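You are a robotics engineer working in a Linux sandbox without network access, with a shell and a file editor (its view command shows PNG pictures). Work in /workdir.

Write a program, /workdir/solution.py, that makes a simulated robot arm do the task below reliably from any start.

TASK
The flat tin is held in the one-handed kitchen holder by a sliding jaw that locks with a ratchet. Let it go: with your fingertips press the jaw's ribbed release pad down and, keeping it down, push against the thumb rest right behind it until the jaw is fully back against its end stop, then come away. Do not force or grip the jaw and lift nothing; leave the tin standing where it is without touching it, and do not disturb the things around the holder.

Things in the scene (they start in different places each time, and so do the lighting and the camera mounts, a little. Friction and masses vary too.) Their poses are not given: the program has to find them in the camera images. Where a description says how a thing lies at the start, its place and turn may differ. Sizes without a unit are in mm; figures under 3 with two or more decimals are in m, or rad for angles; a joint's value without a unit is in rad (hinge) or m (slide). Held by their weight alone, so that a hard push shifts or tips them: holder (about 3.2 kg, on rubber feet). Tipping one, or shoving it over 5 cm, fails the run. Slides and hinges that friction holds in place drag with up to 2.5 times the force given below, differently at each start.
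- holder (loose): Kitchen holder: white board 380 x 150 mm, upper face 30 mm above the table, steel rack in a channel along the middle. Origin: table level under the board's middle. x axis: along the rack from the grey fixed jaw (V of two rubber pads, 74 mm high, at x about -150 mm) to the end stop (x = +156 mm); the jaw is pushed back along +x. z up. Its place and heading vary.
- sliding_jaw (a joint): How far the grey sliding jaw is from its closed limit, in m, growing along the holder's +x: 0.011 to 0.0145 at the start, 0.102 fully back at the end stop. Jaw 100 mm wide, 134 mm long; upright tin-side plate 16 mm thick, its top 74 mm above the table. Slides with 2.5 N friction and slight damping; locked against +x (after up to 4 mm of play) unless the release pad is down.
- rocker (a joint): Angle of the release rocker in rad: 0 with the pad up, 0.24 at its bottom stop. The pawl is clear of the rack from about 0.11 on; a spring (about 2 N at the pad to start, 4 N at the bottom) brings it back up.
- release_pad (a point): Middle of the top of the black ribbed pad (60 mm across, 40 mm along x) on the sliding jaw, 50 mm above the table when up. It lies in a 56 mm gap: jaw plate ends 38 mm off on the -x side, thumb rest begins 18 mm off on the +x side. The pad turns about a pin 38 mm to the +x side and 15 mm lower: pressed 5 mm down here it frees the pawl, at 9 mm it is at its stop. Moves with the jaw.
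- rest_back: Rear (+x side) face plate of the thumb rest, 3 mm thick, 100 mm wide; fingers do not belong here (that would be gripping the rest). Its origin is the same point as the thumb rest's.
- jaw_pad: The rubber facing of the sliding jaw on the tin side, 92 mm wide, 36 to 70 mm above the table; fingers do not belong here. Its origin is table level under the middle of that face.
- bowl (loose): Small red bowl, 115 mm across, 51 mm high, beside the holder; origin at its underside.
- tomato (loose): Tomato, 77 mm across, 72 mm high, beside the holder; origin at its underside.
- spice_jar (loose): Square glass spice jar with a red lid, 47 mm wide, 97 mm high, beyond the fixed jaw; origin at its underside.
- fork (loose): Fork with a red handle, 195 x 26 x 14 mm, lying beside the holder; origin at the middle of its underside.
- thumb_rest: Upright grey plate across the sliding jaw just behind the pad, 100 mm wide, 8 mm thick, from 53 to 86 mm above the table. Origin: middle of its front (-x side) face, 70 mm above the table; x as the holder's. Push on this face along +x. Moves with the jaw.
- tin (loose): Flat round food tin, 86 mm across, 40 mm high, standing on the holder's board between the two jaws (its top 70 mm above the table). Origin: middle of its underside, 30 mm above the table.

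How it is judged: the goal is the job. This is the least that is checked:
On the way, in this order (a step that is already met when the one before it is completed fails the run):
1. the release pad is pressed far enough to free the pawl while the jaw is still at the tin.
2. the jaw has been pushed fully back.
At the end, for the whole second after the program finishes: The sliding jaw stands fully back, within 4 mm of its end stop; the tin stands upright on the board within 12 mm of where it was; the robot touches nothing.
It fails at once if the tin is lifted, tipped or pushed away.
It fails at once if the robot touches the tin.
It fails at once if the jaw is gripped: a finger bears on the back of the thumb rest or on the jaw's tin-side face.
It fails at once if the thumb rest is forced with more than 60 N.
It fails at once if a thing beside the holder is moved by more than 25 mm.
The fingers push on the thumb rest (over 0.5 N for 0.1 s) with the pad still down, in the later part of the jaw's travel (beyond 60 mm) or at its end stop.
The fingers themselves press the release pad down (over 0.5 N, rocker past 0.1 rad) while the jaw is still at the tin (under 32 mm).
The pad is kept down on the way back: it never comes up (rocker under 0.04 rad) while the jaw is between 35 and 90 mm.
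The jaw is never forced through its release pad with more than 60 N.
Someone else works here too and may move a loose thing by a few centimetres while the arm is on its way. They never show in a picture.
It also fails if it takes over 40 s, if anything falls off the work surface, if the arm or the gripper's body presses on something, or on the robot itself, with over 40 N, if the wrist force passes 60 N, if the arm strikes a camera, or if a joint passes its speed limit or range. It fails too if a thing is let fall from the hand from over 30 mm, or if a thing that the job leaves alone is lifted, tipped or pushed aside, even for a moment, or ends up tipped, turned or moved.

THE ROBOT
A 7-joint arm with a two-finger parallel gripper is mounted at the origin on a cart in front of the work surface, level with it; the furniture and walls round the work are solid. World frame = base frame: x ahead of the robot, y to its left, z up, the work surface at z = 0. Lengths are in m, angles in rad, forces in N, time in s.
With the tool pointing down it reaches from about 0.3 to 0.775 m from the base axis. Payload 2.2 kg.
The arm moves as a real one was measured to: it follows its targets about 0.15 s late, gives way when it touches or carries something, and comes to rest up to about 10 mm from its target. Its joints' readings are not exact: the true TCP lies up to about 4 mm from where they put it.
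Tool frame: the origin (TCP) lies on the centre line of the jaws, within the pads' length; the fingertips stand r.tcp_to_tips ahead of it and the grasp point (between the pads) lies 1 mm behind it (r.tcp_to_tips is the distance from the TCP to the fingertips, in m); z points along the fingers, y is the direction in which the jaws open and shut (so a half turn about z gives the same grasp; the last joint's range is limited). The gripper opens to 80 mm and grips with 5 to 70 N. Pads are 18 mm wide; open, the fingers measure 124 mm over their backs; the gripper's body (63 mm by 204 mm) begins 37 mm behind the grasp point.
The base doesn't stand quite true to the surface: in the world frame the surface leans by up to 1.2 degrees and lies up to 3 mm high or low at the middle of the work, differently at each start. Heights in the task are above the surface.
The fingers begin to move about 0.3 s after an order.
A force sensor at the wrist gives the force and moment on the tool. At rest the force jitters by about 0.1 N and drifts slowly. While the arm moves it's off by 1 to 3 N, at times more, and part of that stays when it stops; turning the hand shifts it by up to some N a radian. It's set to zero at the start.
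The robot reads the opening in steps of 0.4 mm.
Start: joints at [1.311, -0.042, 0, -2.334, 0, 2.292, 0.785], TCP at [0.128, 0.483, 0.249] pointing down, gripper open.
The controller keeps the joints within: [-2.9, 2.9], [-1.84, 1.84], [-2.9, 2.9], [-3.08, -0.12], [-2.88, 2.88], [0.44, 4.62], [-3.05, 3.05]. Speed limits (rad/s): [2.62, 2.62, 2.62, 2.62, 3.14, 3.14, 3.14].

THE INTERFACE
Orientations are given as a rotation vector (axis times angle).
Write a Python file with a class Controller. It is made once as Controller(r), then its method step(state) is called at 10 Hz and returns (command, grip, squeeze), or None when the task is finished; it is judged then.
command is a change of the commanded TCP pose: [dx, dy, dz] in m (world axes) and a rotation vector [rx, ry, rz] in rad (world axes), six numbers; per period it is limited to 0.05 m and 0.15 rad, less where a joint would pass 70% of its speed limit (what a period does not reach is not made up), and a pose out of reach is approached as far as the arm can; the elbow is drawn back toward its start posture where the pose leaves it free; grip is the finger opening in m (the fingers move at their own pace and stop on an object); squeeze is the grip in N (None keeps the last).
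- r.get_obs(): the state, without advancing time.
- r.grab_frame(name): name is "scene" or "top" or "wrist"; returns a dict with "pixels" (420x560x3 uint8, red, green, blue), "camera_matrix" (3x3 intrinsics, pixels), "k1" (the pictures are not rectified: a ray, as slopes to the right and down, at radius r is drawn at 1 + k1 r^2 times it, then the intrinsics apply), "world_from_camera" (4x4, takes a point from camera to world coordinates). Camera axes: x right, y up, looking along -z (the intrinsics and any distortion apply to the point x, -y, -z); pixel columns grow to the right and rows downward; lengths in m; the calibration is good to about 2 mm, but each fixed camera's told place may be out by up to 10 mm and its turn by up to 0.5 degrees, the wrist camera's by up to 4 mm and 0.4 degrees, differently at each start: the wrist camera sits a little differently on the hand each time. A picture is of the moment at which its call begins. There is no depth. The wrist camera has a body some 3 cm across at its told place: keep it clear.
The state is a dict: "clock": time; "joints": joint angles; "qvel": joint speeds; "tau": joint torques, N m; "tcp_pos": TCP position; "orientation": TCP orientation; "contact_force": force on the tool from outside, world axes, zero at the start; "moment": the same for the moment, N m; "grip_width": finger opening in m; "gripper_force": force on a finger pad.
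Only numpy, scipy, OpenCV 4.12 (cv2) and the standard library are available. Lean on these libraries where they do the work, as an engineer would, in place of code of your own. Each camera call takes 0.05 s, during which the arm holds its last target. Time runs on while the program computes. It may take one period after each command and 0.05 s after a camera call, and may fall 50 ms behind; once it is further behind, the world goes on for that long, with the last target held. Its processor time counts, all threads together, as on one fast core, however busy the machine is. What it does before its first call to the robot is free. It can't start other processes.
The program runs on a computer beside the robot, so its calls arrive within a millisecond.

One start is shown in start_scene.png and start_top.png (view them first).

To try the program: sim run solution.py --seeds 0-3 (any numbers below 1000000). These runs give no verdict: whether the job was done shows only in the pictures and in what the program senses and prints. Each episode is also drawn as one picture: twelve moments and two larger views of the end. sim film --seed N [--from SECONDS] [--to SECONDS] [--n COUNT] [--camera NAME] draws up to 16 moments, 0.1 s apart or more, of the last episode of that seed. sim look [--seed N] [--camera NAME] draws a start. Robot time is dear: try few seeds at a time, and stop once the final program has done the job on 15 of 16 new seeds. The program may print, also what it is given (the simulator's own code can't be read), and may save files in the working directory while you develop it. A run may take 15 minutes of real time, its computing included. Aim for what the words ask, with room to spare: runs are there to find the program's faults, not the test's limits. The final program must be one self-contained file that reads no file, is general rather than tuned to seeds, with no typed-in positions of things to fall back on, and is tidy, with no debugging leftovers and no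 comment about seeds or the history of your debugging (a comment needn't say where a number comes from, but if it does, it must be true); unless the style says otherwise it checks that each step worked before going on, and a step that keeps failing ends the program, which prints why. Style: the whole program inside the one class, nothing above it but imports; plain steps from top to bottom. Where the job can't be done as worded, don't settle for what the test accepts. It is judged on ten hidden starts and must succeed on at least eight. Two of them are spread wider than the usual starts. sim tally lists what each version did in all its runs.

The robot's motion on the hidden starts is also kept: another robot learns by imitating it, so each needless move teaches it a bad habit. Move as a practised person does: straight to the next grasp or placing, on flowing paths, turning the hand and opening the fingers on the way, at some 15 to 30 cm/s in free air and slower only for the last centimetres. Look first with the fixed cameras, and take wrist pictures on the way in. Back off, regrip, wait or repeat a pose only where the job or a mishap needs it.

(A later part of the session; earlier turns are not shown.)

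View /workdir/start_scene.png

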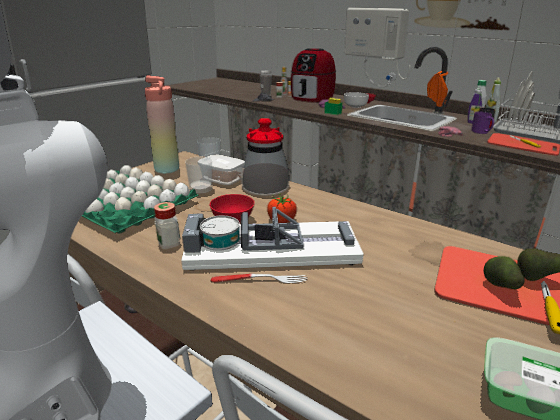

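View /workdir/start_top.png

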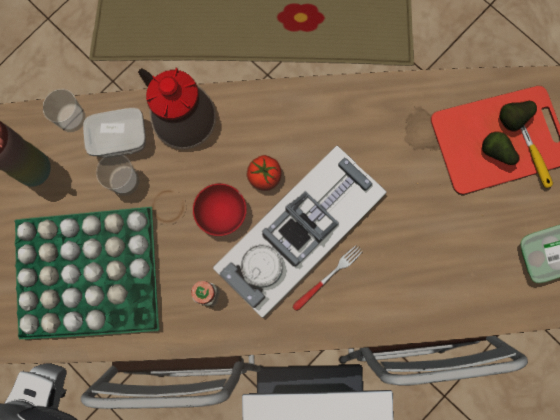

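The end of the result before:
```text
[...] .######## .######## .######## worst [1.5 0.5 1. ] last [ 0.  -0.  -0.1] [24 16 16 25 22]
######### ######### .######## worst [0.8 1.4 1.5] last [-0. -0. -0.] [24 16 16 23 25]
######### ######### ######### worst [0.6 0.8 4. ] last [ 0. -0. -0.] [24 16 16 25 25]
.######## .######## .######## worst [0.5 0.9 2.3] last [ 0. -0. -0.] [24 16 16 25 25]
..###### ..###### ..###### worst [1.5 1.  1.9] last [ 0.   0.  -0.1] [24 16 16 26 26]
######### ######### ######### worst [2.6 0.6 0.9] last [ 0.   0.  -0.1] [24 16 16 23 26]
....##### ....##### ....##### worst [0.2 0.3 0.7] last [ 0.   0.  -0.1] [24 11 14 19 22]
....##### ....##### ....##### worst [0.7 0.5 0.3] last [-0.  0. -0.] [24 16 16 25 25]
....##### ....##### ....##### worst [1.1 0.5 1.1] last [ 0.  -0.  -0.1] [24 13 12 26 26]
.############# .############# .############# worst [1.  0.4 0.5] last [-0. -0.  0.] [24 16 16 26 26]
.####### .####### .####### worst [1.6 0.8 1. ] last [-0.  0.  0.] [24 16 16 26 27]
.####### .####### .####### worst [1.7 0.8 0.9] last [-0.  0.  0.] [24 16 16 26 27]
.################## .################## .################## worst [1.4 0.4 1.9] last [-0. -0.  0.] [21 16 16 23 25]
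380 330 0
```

```bash
cd /workdir; cat solution.py; sim run solution.py --seeds 2000-2007 | grep -v printed
```

```text
import cv2
import numpy as np
from scipy.interpolate import BPoly
from scipy.ndimage import map_coordinates
from scipy.optimize import least_squares
from scipy.spatial.transform import Rotation


class Controller:
    """Frees the tin: presses the release pad with shut fingertips and slides the jaw back.

    Fingertip places are in the pad frame: its origin is the middle of the black pad as
    last seen before pressing, x runs along the rack toward the end stop and z is up.
    """

    PAD_HEIGHT = 0.050      # above the table
    PAD_ON_BOARD = -0.013   # from the board's middle while the jaw is at the tin
    AT_REST = 0.012         # fingertip x at which the fingers meet the thumb rest
    CLEAR = 0.052           # fingertip z that clears the thumb rest
    REST_TOP = 0.044        # above the fingertips while the pad is down
    TRAVEL = 0.089          # of the jaw, from the tin to the end stop
    PRESS = 10.0            # N on the pad
    BEAR = 9.0              # N on the thumb rest
    LEAN = 0.045            # rad that the hand leans back to land and forward to push
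    LEVER = 0.21            # from the wrist sensor to the fingertips
    STIFFNESS = 850.0       # N/m with which the arm gives way
    LAG = 0.23              # s from giving a target to the arm passing it
    FINGER_ROW = 295        # the fingers fill the wrist picture below this row

    def __init__(self, r):
        self.r = r
        self.steps = self.job()

    def step(self, state):
        self.state = state
        return next(self.steps, None)

    # ---------------------------------------------------------------- the steps

    def job(self):
        self.begin()
        try:
            yield from self.find_holder()
            for _ in range(3):
                yield from self.fly_to_pad()
                if (yield from self.reach_thumb_rest()):
                    break
                yield from self.come_away()
            else:
                raise RuntimeError("the fingers do not get to the thumb rest")
            yield from self.press_pad(self.PRESS)
            yield from self.push_jaw_back()
            yield from self.come_away()
            yield from self.check_jaw()
        except RuntimeError as fault:
            print("Stopped:", fault)
            if self.in_gap:
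                yield from self.come_away()

    def begin(self):
        self.home_turn = Rotation.from_rotvec(self.state["orientation"])
        self.sent = self.state["tcp_pos"].copy(), self.home_turn
        self.targets = [np.r_[self.state["clock"], self.tips_in_world(), 0, 0, 0]]
        self.trim = np.zeros(6)
        self.tare = np.zeros(6)
        self.in_gap = False

    def find_holder(self):
        """Roughly place the pad from the holder's light and dark pattern in the top picture."""
        pattern = [(-0.205, 0.205, 0.090, 80),    # table
                   (-0.190, 0.190, 0.075, 200),   # board
                   (-0.187, -0.152, 0.050, 90),   # fixed jaw
                   (-0.068, 0.067, 0.050, 90),    # sliding jaw
                   (0.033, 0.060, 0.038, 180),    # its rear window
                   (-0.034, 0.006, 0.030, 25),    # release pad
                   (0.067, 0.156, 0.014, 150),    # rack
                   (0.156, 0.177, 0.042, 95)]     # end stop
        middle_of_reach = np.array([0.55, 0.0, 0.04])
        for _ in range(3):
            frame = self.r.grab_frame("top")
            whiteness = cv2.GaussianBlur(frame["pixels"].min(2), (0, 0), 1)
            score, board, self.heading = self.match(
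                frame, whiteness, pattern, middle_of_reach, 110, 0.005, np.radians(np.arange(-180, 180, 4)))
            if score > 0.6:
                self.pad = board + self.axes(self.heading)[:, 0] * self.PAD_ON_BOARD
                self.pad[2] = self.PAD_HEIGHT
                return
            yield self.hold()
        raise RuntimeError("the top camera does not show the holder")

    def fly_to_pad(self):
        """Curve down to just above the pad, turning on the way and steering by the wrist camera."""
        self.lean = -self.LEAN
        self.aim = np.array([0.0, 0.0, self.CLEAR])
        start, start_turn = self.targets[-1][1:4], self.sent[1]
        goal = self.pad + self.aim
        share, speed, unseen, searched, loads = 0.0, 0.0, 0, 0, []
        deadline = self.state["clock"] + 9
        while self.state["clock"] < deadline:
            period, sighting = 0.1, None
            if np.linalg.norm(self.tips() - self.aim) < 0.19:
                period = 0.15
                sighting = self.see_pad(self.pad)
                unseen = unseen + 1 if sighting is None else 0
                if sighting is not None:
                    self.pad, self.heading = sighting
                elif unseen > 1 and np.linalg.norm(self.tips()[:2]) < 0.04 and searched < 4:
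                    # The only place near by where the pad can hide is behind the fingers.
                    self.pad = self.pad + 0.015 * self.axes(self.heading)[:, 0]
                    searched += 1
            loads.append(np.r_[self.state["contact_force"], self.state["moment"]])

            miss = self.pad + self.aim - goal
            lined_up = np.linalg.norm(miss) < 0.003 and -0.016 < self.tips()[0] < 0.006 and abs(self.tips()[1]) < 0.012
            if share == 1 and lined_up and sighting is not None:
                self.tare = np.median(loads[-5:], axis=0)
                return
            goal += miss * min(1, 0.1 * period / (np.linalg.norm(miss) + 1e-9))

            corner = np.r_[goal[:2], start[2]]
            path = BPoly(np.array([start, (start + corner) / 2, corner, goal])[:, None], [0, 1])
            shares = np.linspace(share, 1, 50)
            ahead = np.r_[0, np.linalg.norm(np.diff(path(shares), axis=0), axis=1).cumsum()]
            speed = min(speed + 0.6 * period, 0.28, 0.06 + 1.1 * ahead[-1])
            share = np.interp(speed * period, ahead, shares)
            turned = np.sin(min(1, share / 0.75) * np.pi / 2)
            swing = (self.hand_turn() * start_turn.inv()).as_rotvec()
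            gain = 0.2 if ahead[-1] < 0.12 else 0.0
            yield self.send(path(share), Rotation.from_rotvec(turned * swing) * start_turn, gain, 0.1 * (turned == 1))
        raise RuntimeError("the wrist camera does not show the release pad under the fingers")

    def reach_thumb_rest(self):
        """Sink into the gap and ease forward, just above the pad, until the rest is felt."""
        self.in_gap = True
        while self.aim[0] < self.AT_REST + 0.030:
            tips = self.tips()
            if self.force()[2] > 6 and tips[2] > 0.016:
                return False
            if -self.side_force()[0] > 1.7 and tips[0] > self.AT_REST - 0.008:
                self.jaw_start = tips[0]
                self.aim[0] -= 0.004
                return True
            self.aim[2] -= min(0.0065, 0.35 * (self.aim[2] - 0.009))
            if self.aim[2] < 0.034:
                self.aim[0] += 0.0025
            yield self.move(0.15 if self.aim[0] < self.AT_REST else 0.0)
        return False

    def press_pad(self, press):
        """Press until the pad carries the force and sinks no further, righting the hand as it sinks."""
        before = np.inf
        for _ in range(40):
            height, down = self.tips()[2], self.force()[2]
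            if down > 0.8 * press and before - height < 0.001 and height < 0.002:
                return
            before = height
            if height < 0.0 and down > 2 and self.lean < 0:
                self.lean += 0.015
            self.aim[1] += 0.0002 * self.side_force()[1]
            self.aim[2] -= np.clip(0.0003 * (1.3 * press - down), -0.002, 0.003)
            yield self.move()
        raise RuntimeError("the release pad does not go down")

    def push_jaw_back(self):
        """Push the thumb rest to the end stop with the pad held down.

        The sinking pad draws the fingertips away from the rest, so the hand rolls forward
        about them until the fingers bear on it again.
        """
        press, lean, stride, before, drags = self.PRESS, self.LEAN, 0.0, -np.inf, []
        for _ in range(80):
            force, side, travelled = self.force(), self.side_force(), self.tips()[0] - self.jaw_start
            push, stalled, before = -force[0], travelled - before < 0.001, travelled
            on_rest = (side[0] - force[0]) * self.LEVER / self.REST_TOP  # its load has a shorter lever
            if not stalled:
                drags.append(push)
            near_stop = travelled > self.TRAVEL - 0.015
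            at_stop = stalled and near_stop and push > np.median(drags) + 3
            if at_stop and on_rest > self.BEAR / 2:
                print(f"End stop felt, with {force[2]:.0f} N down and about {on_rest:.0f} N on the thumb rest.")
                return

            if push > 16 and not near_stop:
                if press > self.PRESS:
                    raise RuntimeError(f"the jaw sticks after {travelled * 1000:.0f} mm")
                press, stride = 1.6 * self.PRESS, 0.0
                yield from self.unload_pawl()
                yield from self.press_pad(press)
                continue

            if travelled > 0.025:
                lean += (0.001 if at_stop else 0.0002) * (self.BEAR - on_rest)
                lean = np.clip(lean, 0.7 * self.LEAN, 1.8 * self.LEAN)
            self.lean += 0.4 * (lean - self.lean)
            stride = min(stride + 0.0012, 0.2 * (self.TRAVEL - travelled), 0.004 if stalled else 0.008)
            stride = 0.0 if at_stop else max(stride, 0.0025)
            excess = force[2] - np.clip(force[2], press + 1, press + 8)
            self.aim += [stride, 0.0001 * side[1], 0.00012 * excess]
            yield self.move()
        raise RuntimeError("the end stop is not felt through the thumb rest")

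    def unload_pawl(self):
        """Take the push and the roll back, so that a caught pawl can lift."""
        self.ease_push()
        for _ in range(5):
            self.lean += 0.5 * (-self.LEAN - self.lean)
            yield self.move()

    def come_away(self):
        """Let the pad up with a light push kept on the jaw, so that it stays put, and rise."""
        self.ease_push()
        outward = (self.pad @ self.axes(self.heading))[:2] / np.linalg.norm(self.pad[:2])
        off_rest = self.aim[:2] - [0.009, 0] - 0.007 * outward  # the rising arm drifts outward
        top, stride = 2 * self.CLEAR, 0.002
        while self.aim[2] < top - 0.002:
            stride = min(stride + 0.0025, 0.018, 0.6 * (top - self.aim[2]))
            self.aim[2] += stride
            if self.aim[2] > 0.012:
                self.aim[:2] += 0.6 * (off_rest - self.aim[:2])
            self.lean *= 0.4
            yield self.move()
        self.in_gap = False

    def check_jaw(self):
        """Confirm in the wrist picture that the pad has moved by the jaw's whole travel."""
        along = self.axes(self.heading)[:, 0]
        for _ in range(3):
            sighting = self.see_pad(self.pad + self.TRAVEL * along)
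            if sighting is not None:
                travelled = (sighting[0] - self.pad) @ along
                if travelled < self.TRAVEL - 0.005:
                    raise RuntimeError(f"the jaw stands only {travelled * 1000:.0f} mm back")
                print(f"Done: the jaw stands {travelled * 1000:.1f} mm back.")
                return
            yield self.hold()
        raise RuntimeError("the end stop was felt, but the wrist camera does not show the jaw")

    # ---------------------------------------------------------------- the arm

    @staticmethod
    def axes(heading):
        c, s = np.cos(heading), np.sin(heading)
        return np.array([[c, -s, 0], [s, c, 0], [0, 0, 1]])

    def tips_in_world(self):
        turn = Rotation.from_rotvec(self.state["orientation"])
        return self.state["tcp_pos"] + turn.apply([0, 0, self.r.tcp_to_tips])

    def tips(self):
        return (self.tips_in_world() - self.pad) @ self.axes(self.heading)

    def force(self):
        return (self.state["contact_force"] - self.tare[:3]) @ self.axes(self.heading)

    def side_force(self):
        """The level force at the fingertips that matches the moment, which is the quieter reading."""
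        moment = (self.state["moment"] - self.tare[3:]) @ self.axes(self.heading)
        return np.array([-moment[1], moment[0]]) / self.LEVER

    def hand_turn(self):
        """Pointing down, the fingers side by side across the pad, the camera on the tin's side."""
        return Rotation.from_euler("ZY", [self.heading, np.pi + self.lean])

    def ease_push(self):
        """Draw the aim back until a push of about 3 N is left."""
        self.aim[0] -= max(0, -self.force()[0] - 3) / self.STIFFNESS

    def hold(self):
        return np.zeros(6), 0.0, 20.0

    def move(self, place_gain=0.0):
        return self.send(self.pad + self.axes(self.heading) @ self.aim, self.hand_turn(), place_gain, 0.1)

    def send(self, tips, turn, place_gain, turn_gain):
        """Command for a fingertip pose in the world, trimmed for the arm's standing error."""
        now, past = self.state["clock"], np.array(self.targets[-8:])
        due = np.array([np.interp(now - self.LAG, past[:, 0], column) for column in past.T[1:]])
        actual = Rotation.from_rotvec(self.state["orientation"])
        self.trim[:3] += place_gain * (due[:3] - self.tips_in_world())
        self.trim[3:] += turn_gain * (Rotation.from_rotvec(due[3:]) * self.home_turn * actual.inv()).as_rotvec()
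        limit = np.repeat([0.015, 0.04], 3)
        self.trim = np.clip(self.trim, -limit, limit)
        self.targets.append(np.r_[self.r.get_obs()["clock"], tips, (turn * self.home_turn.inv()).as_rotvec()])

        place = tips - turn.apply([0, 0, self.r.tcp_to_tips]) + self.trim[:3]
        turn = Rotation.from_rotvec(self.trim[3:]) * turn
        change = np.r_[place - self.sent[0], (turn * self.sent[1].inv()).as_rotvec()]
        change /= max(1, np.linalg.norm(change[:3]) / 0.049, np.linalg.norm(change[3:]) / 0.14)
        self.sent = self.sent[0] + change[:3], Rotation.from_rotvec(change[3:]) * self.sent[1]
        return change, 0.0, 20.0

    # ---------------------------------------------------------------- the cameras

    @staticmethod
    def project(frame, points):
        """Pixel (column, row) of each world point."""
        pose, matrix = frame["world_from_camera"], frame["camera_matrix"]
        local = (points - pose[:3, 3]) @ pose[:3, :3]
        slope = local[..., :2] * [1, -1] / np.maximum(-local[..., 2:], 1e-3)
        radius2 = np.minimum((slope ** 2).sum(-1, keepdims=True), 1.3)
        return slope * (1 + frame["k1"] * radius2) * np.diag(matrix)[:2] + matrix[:2, 2]

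    def match(self, frame, image, boxes, centre, cells, cell, headings):
        """Best (score, place, heading) of a flat pattern on the level plane round centre.

        Each box is (x from, x to, half width, shade); the first is the background.
        """
        ticks = np.arange(-cells, cells + 1) * cell
        grid = np.stack(np.meshgrid(ticks, ticks, [0.0]), -1)[:, :, 0] + centre
        plan = cv2.remap(image, self.project(frame, grid).astype(np.float32), None,
                         cv2.INTER_LINEAR, borderMode=cv2.BORDER_REPLICATE)
        nx, ny = round(boxes[0][1] / cell), round(boxes[0][2] / cell)
        x, y = np.meshgrid(np.arange(-nx, nx + 1) * cell, np.arange(-ny, ny + 1) * cell)
        pattern = np.full(x.shape, float(boxes[0][3]))
        for x0, x1, half_width, shade in boxes[1:]:
            inside = np.minimum(np.minimum(x - x0, x1 - x), half_width - abs(y))
            pattern += (shade - pattern) * np.clip(inside / cell + 0.5, 0, 1)
        found = []
        for heading in headings:
            turn = cv2.getRotationMatrix2D((cells, cells), np.degrees(heading), 1)
            view = cv2.warpAffine(plan, turn, plan.shape, borderMode=cv2.BORDER_REPLICATE)
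            scores = cv2.matchTemplate(view, pattern.astype(np.uint8), cv2.TM_CCOEFF_NORMED)
            _, score, _, (column, row) = cv2.minMaxLoc(scores)
            shift = np.array([column + nx - cells, row + ny - cells, 0]) * cell
            found.append((score, centre + self.axes(heading) @ shift, heading))
        return max(found, key=lambda candidate: candidate[0])

    def see_pad(self, guess):
        """The pad's (place, heading) from a wrist picture, or None if it is not clearly seen."""
        frame = self.r.grab_frame("wrist")
        brightness = cv2.GaussianBlur(frame["pixels"][:self.FINGER_ROW].max(2), (0, 0), 1)
        shade = (45 * np.log(brightness + 8.0)).astype(np.uint8)
        pattern = [(-0.026, 0.026, 0.036, 200), (-0.020, 0.020, 0.030, 0), (0.0, 0.030, 0.016, 0)]
        score, place, heading = self.match(frame, shade, pattern, guess, 52, 0.002,
                                           self.heading + np.radians(np.arange(-15, 16, 5)))
        return self.fit_edges(frame, place, heading) if score > 0.65 else None

    def fit_edges(self, frame, place, heading):
        """Refine the pad's pose on its outline and the board's long edges; None if they do not fit."""
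        edges = [  # sample points, direction of the lighter side
            (np.linspace((-0.020, -0.027, 0.0025), (-0.020, 0.027, 0.0025), 24), (-1, 0, 0)),
            (np.linspace((-0.015, -0.030, 0.002), (0.015, -0.030, -0.002), 16), (0, -1, 0)),
            (np.linspace((-0.015, 0.030, 0.002), (0.015, 0.030, -0.002), 16), (0, 1, 0)),
            (np.linspace((-0.120, -0.075, -0.020), (0.090, -0.075, -0.020), 40), (0, 1, 0)),
            (np.linspace((-0.120, 0.075, -0.020), (0.090, 0.075, -0.020), 40), (0, -1, 0))]
        points = np.vstack([samples for samples, _ in edges])
        owner = np.repeat(np.arange(len(edges)), [len(samples) for samples, _ in edges])
        on_pad = owner < 3
        tangents = np.cross([lighter for _, lighter in edges], [0, 0, 1])[owner]
        shade = cv2.GaussianBlur(np.sqrt(frame["pixels"].min(2).astype(np.float32)), (0, 0), 0.8)

        def pixels(pose, local):
            return self.project(frame, local @ self.axes(pose[3]).T + pose[:3])

        def misses(pose):
            return ((pixels(pose, points) - found) * normal).sum(1)

        pose = first = np.r_[place, heading]
        for reach in (14, 7, 4):
            expected = pixels(pose, points)
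            along = pixels(pose, points + 0.001 * tangents) - expected
            normal = along[:, ::-1] * [1, -1] / np.linalg.norm(along, axis=1, keepdims=True)
            offsets = np.arange(-reach, reach + 0.1, 0.25)
            scans = expected[:, None] + offsets[:, None] * normal[:, None]
            profiles = map_coordinates(shade, scans.T[::-1], order=1, mode="nearest").T
            if reach > 4:
                # Only the step up from black counts: the rim of the pad's shadow can be a stronger edge.
                profiles[on_pad] = np.minimum(profiles[on_pad], np.percentile(profiles[on_pad, 0], 90) + 3)
            rises = profiles[:, 6:] - profiles[:, :-6]
            found = expected + offsets[rises.argmax(1) + 3, None] * normal
            in_view = ((found > 3) & (found < [shade.shape[1] - 4, self.FINGER_ROW])).all(1)
            seen = in_view & (rises.max(1) > 0.3)
            pose = least_squares(lambda p: np.r_[misses(p)[seen], (p - first) * [50, 50, 100, 5]], pose,
                                 loss="cauchy", f_scale=reach / 4, x_scale=[1, 1, 1, 15], max_nfev=8).x
        hits = np.bincount(owner[seen & (abs(misses(pose)) < 2.5)], minlength=len(edges))
        if hits[:3].min() < 5 or hits[3:].sum() < 14 or abs(pose[2] - self.PAD_HEIGHT) > 0.02:
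            return None
        return pose[:3], pose[3]
seed 2000: ran (9.7 s)
  peaks (forces smoothed over 0.04 s; joint_speed as a share of its limit): {'wrist_N': 20.18, 'joint_speed': 0.25}
    End stop felt, with 13 N down and about 15 N on the thumb rest.
    Done: the jaw stands 89.5 mm back.
seed 2001: ran (9.45 s)
  peaks (forces smoothed over 0.04 s; joint_speed as a share of its limit): {'wrist_N': 19.13, 'joint_speed': 0.31}
    End stop felt, with 13 N down and about 16 N on the thumb rest.
    Done: the jaw stands 90.0 mm back.
seed 2002: ran (9.95 s)
  peaks (forces smoothed over 0.04 s; joint_speed as a share of its limit): {'wrist_N': 18.24, 'joint_speed': 0.24}
    End stop felt, with 12 N down and about 17 N on the thumb rest.
    Done: the jaw stands 90.5 mm back.
seed 2003: ran (9.35 s)
  peaks (forces smoothed over 0.04 s; joint_speed as a share of its limit): {'wrist_N': 20.45, 'joint_speed': 0.27}
    End stop felt, with 12 N down and about 13 N on the thumb rest.
    Done: the jaw stands 88.2 mm back.
seed 2004: ran (9.55 s)
  peaks (forces smoothed over 0.04 s; joint_speed as a share of its limit): {'wrist_N': 14.85, 'joint_speed': 0.3}
    End stop felt, with 12 N down and about 13 N on the thumb rest.
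    Done: the jaw stands 89.7 mm back.
seed 2005: ran (9.15 s)
  peaks (forces smoothed over 0.04 s; joint_speed as a share of its limit): {'wrist_N': 15.49, 'joint_speed': 0.37}
    End stop felt, with 13 N down and about 15 N on the thumb rest.
    Done: the jaw stands 91.3 mm back.
seed 2006: ran (9.65 s)
  peaks (forces smoothed over 0.04 s; joint_speed as a share of its limit): {'wrist_N': 19.63, 'joint_speed': 0.2}
    End stop felt, with 16 N down and about 16 N on the thumb rest.
    Done: the jaw stands 91.1 mm back.
seed 2007: ran (9.55 s)
  peaks (forces smoothed over 0.04 s; joint_speed as a share of its limit): {'wrist_N': 20.3, 'joint_speed': 0.28}
    End stop felt, with 12 N down and about 13 N on the thumb rest.
    Done: the jaw stands 90.8 mm back.
seed 2000 drawn, picture: /workdir/pics/film_39_2000.png
seed 2001 drawn, picture: /workdir/pics/film_39_2001.png
seed 2002 drawn, picture: /workdir/pics/film_39_2002.png
seed 2003 drawn, picture: /workdir/pics/film_39_2003.png
seed 2004 drawn, picture: /workdir/pics/film_39_2004.png
seed 2005 drawn, picture: /workdir/pics/film_39_2005.png
seed 2006 drawn, picture: /workdir/pics/film_39_2006.png
seed 2007 drawn, picture: /workdir/pics/film_39_2007.png
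8 run
```

```bash
cd /workdir; sim run solution.py --seeds 2008-2015 | grep -v -e printed -e drawn; for s in $(seq 2000 2015); do p=$(sim look --seed $s --camera top | cut -d' ' -f2); mv $p data/t$s.png; done; python3 -c "
import cv2,glob,numpy as np
O=[]
for s in range(2000,2016):
    f=cv2.imread(glob.glob(f'pics/film_*_{s}.png')[0]);a=cv2.imread(f'data/t{s}.png');b=cv2.resize(f[675:,600:],(560,420));w=cv2.resize(f[675:,100:550],(250,250),interpolation=cv2.INTER_AREA)
    im=np.hstack([a[80:330,140:440],b[80:330,140:440],w]);cv2.putText(im,str(s),(5,240),0,.7,(0,255,255),2);O.append(im)
cv2.imwrite('m.png',np.vstack([np.hstack(O[i:i+2]) for i in range(0,16,2)]))"; sim tally
```

View /workdir/m.png

```text
seed 2008: ran (9.75 s)
  peaks (forces smoothed over 0.04 s; joint_speed as a share of its limit): {'wrist_N': 19.88, 'joint_speed': 0.41}
    End stop felt, with 12 N down and about 19 N on the thumb rest.
    Done: the jaw stands 90.2 mm back.
seed 2009: ran (9.25 s)
  peaks (forces smoothed over 0.04 s; joint_speed as a share of its limit): {'wrist_N': 21.07, 'joint_speed': 0.27}
    End stop felt, with 12 N down and about 14 N on the thumb rest.
    Done: the jaw stands 90.8 mm back.
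seed 2010: ran (9.25 s)
  peaks (forces smoothed over 0.04 s; joint_speed as a share of its limit): {'wrist_N': 21.11, 'joint_speed': 0.31}
    End stop felt, with 14 N down and about 11 N on the thumb rest.
    Done: the jaw stands 88.5 mm back.
seed 2011: ran (9.65 s)
  peaks (forces smoothed over 0.04 s; joint_speed as a share of its limit): {'wrist_N': 21.17, 'joint_speed': 0.25}
    End stop felt, with 11 N down and about 14 N on the thumb rest.
    Done: the jaw stands 89.6 mm back.
seed 2012: ran (9.55 s)
  peaks (forces smoothed over 0.04 s; joint_speed as a share of its limit): {'wrist_N': 20.58, 'joint_speed': 0.23}
    End stop felt, with 17 N down and about 15 N on the thumb rest.
    Done: the jaw stands 89.2 mm back.
seed 2013: ran (9.85 s)
  peaks (forces smoothed over 0.04 s; joint_speed as a share of its limit): {'wrist_N': 19.47, 'joint_speed': 0.28}
    End stop felt, with 12 N down and about 17 N on the thumb rest.
    Done: the jaw stands 88.9 mm back.
seed 2014: ran (9.55 s)
  peaks (forces smoothed over 0.04 s; joint_speed as a share of its limit): {'wrist_N': 19.49, 'joint_speed': 0.22}
    End stop felt, with 15 N down and about 22 N on the thumb rest.
    Done: the jaw stands 88.9 mm back.
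seed 2015: ran (9.45 s)
  peaks (forces smoothed over 0.04 s; joint_speed as a share of its limit): {'wrist_N': 19.39, 'joint_speed': 0.32}
    End stop felt, with 13 N down and about 18 N on the thumb rest.
    Done: the jaw stands 91.1 mm back.
8 run
versions 1-1: 2 runs
version 2, probe1.py: 2 runs, on seeds 0-1; peak wrist force 2 N, highest fall 0 mm, largest shift of a thing to be left alone 0 mm
version 3, probe2.py: 1 runs, on seeds 4; peak wrist force 26 N, highest fall 0 mm, largest shift of a thing to be left alone 0 mm
version 4, dev.py: 1 runs, on seeds 0; peak wrist force 18 N, highest fall 0 mm, largest shift of a thing to be left alone 0 mm
version 5, dev.py: 4 runs, on seeds 1-4; peak wrist force 20 N, highest fall 0 mm, largest shift of a thing to be left alone 0 mm
version 6, dev.py: 6 runs, on seeds 5-10; peak wrist force 22 N, highest fall 0 mm, largest shift of a thing to be left alone 0 mm
version 7, devshift.py: 5 runs, on seeds 23,28,41,52,60; peak wrist force 23 N, highest fall 0 mm, largest shift of a thing to be left alone 0 mm
version 8, devmiss.py: 1 runs, on seeds 23; peak wrist force 16 N, highest fall 0 mm, largest shift of a thing to be left alone 0 mm
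version 9, devweak.py: 1 runs, on seeds 60; peak wrist force 21 N, highest fall 0 mm, largest shift of a thing to be left alone 0 mm
version 10, devweak.py: 1 runs, on seeds 60; peak wrist force 21 N, highest fall 0 mm, largest shift of a thing to be left alone 0 mm
version 11, solution.py: 6 runs, on seeds 1000-1005; peak wrist force 24 N, highest fall 0 mm, largest shift of a thing to be left alone 0 mm
version 12, dev.py: 1 runs, on seeds 1003; peak wrist force 20 N, highest fall 0 mm, largest shift of a thing to be left alone 0 mm
version 13, solution.py as it stands: 16 runs, on seeds 2000-2015; peak wrist force 21 N, highest fall 0 mm, largest shift of a thing to be left alone 0 mm
```

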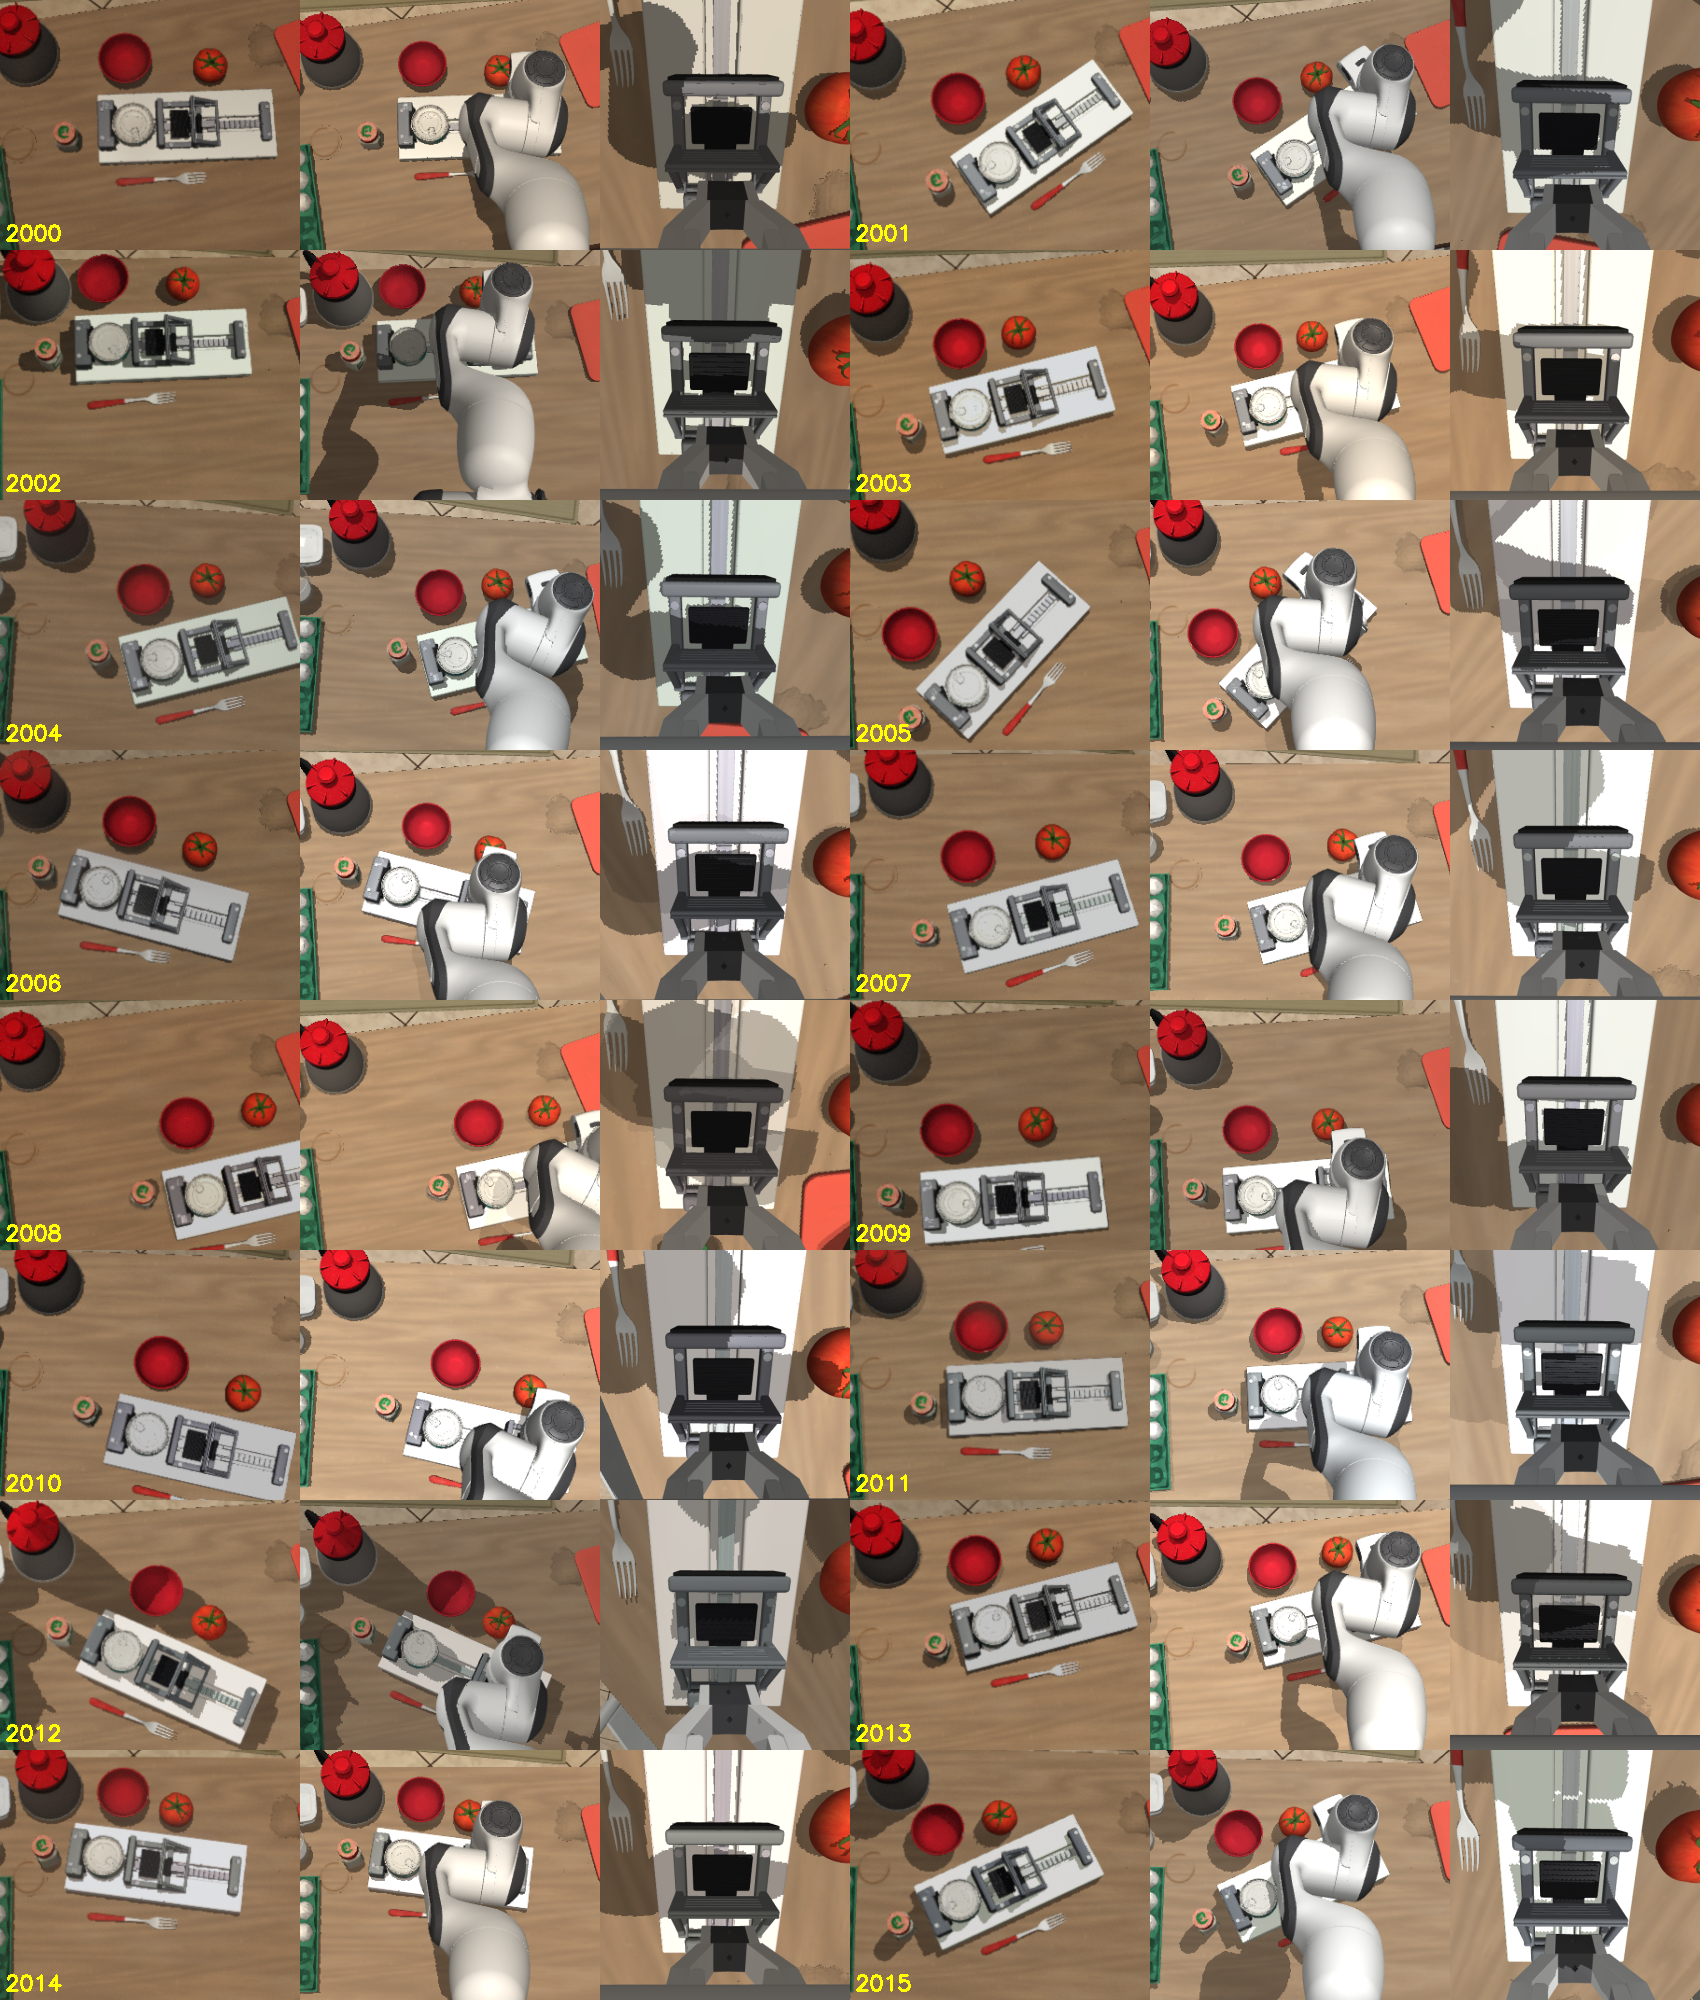

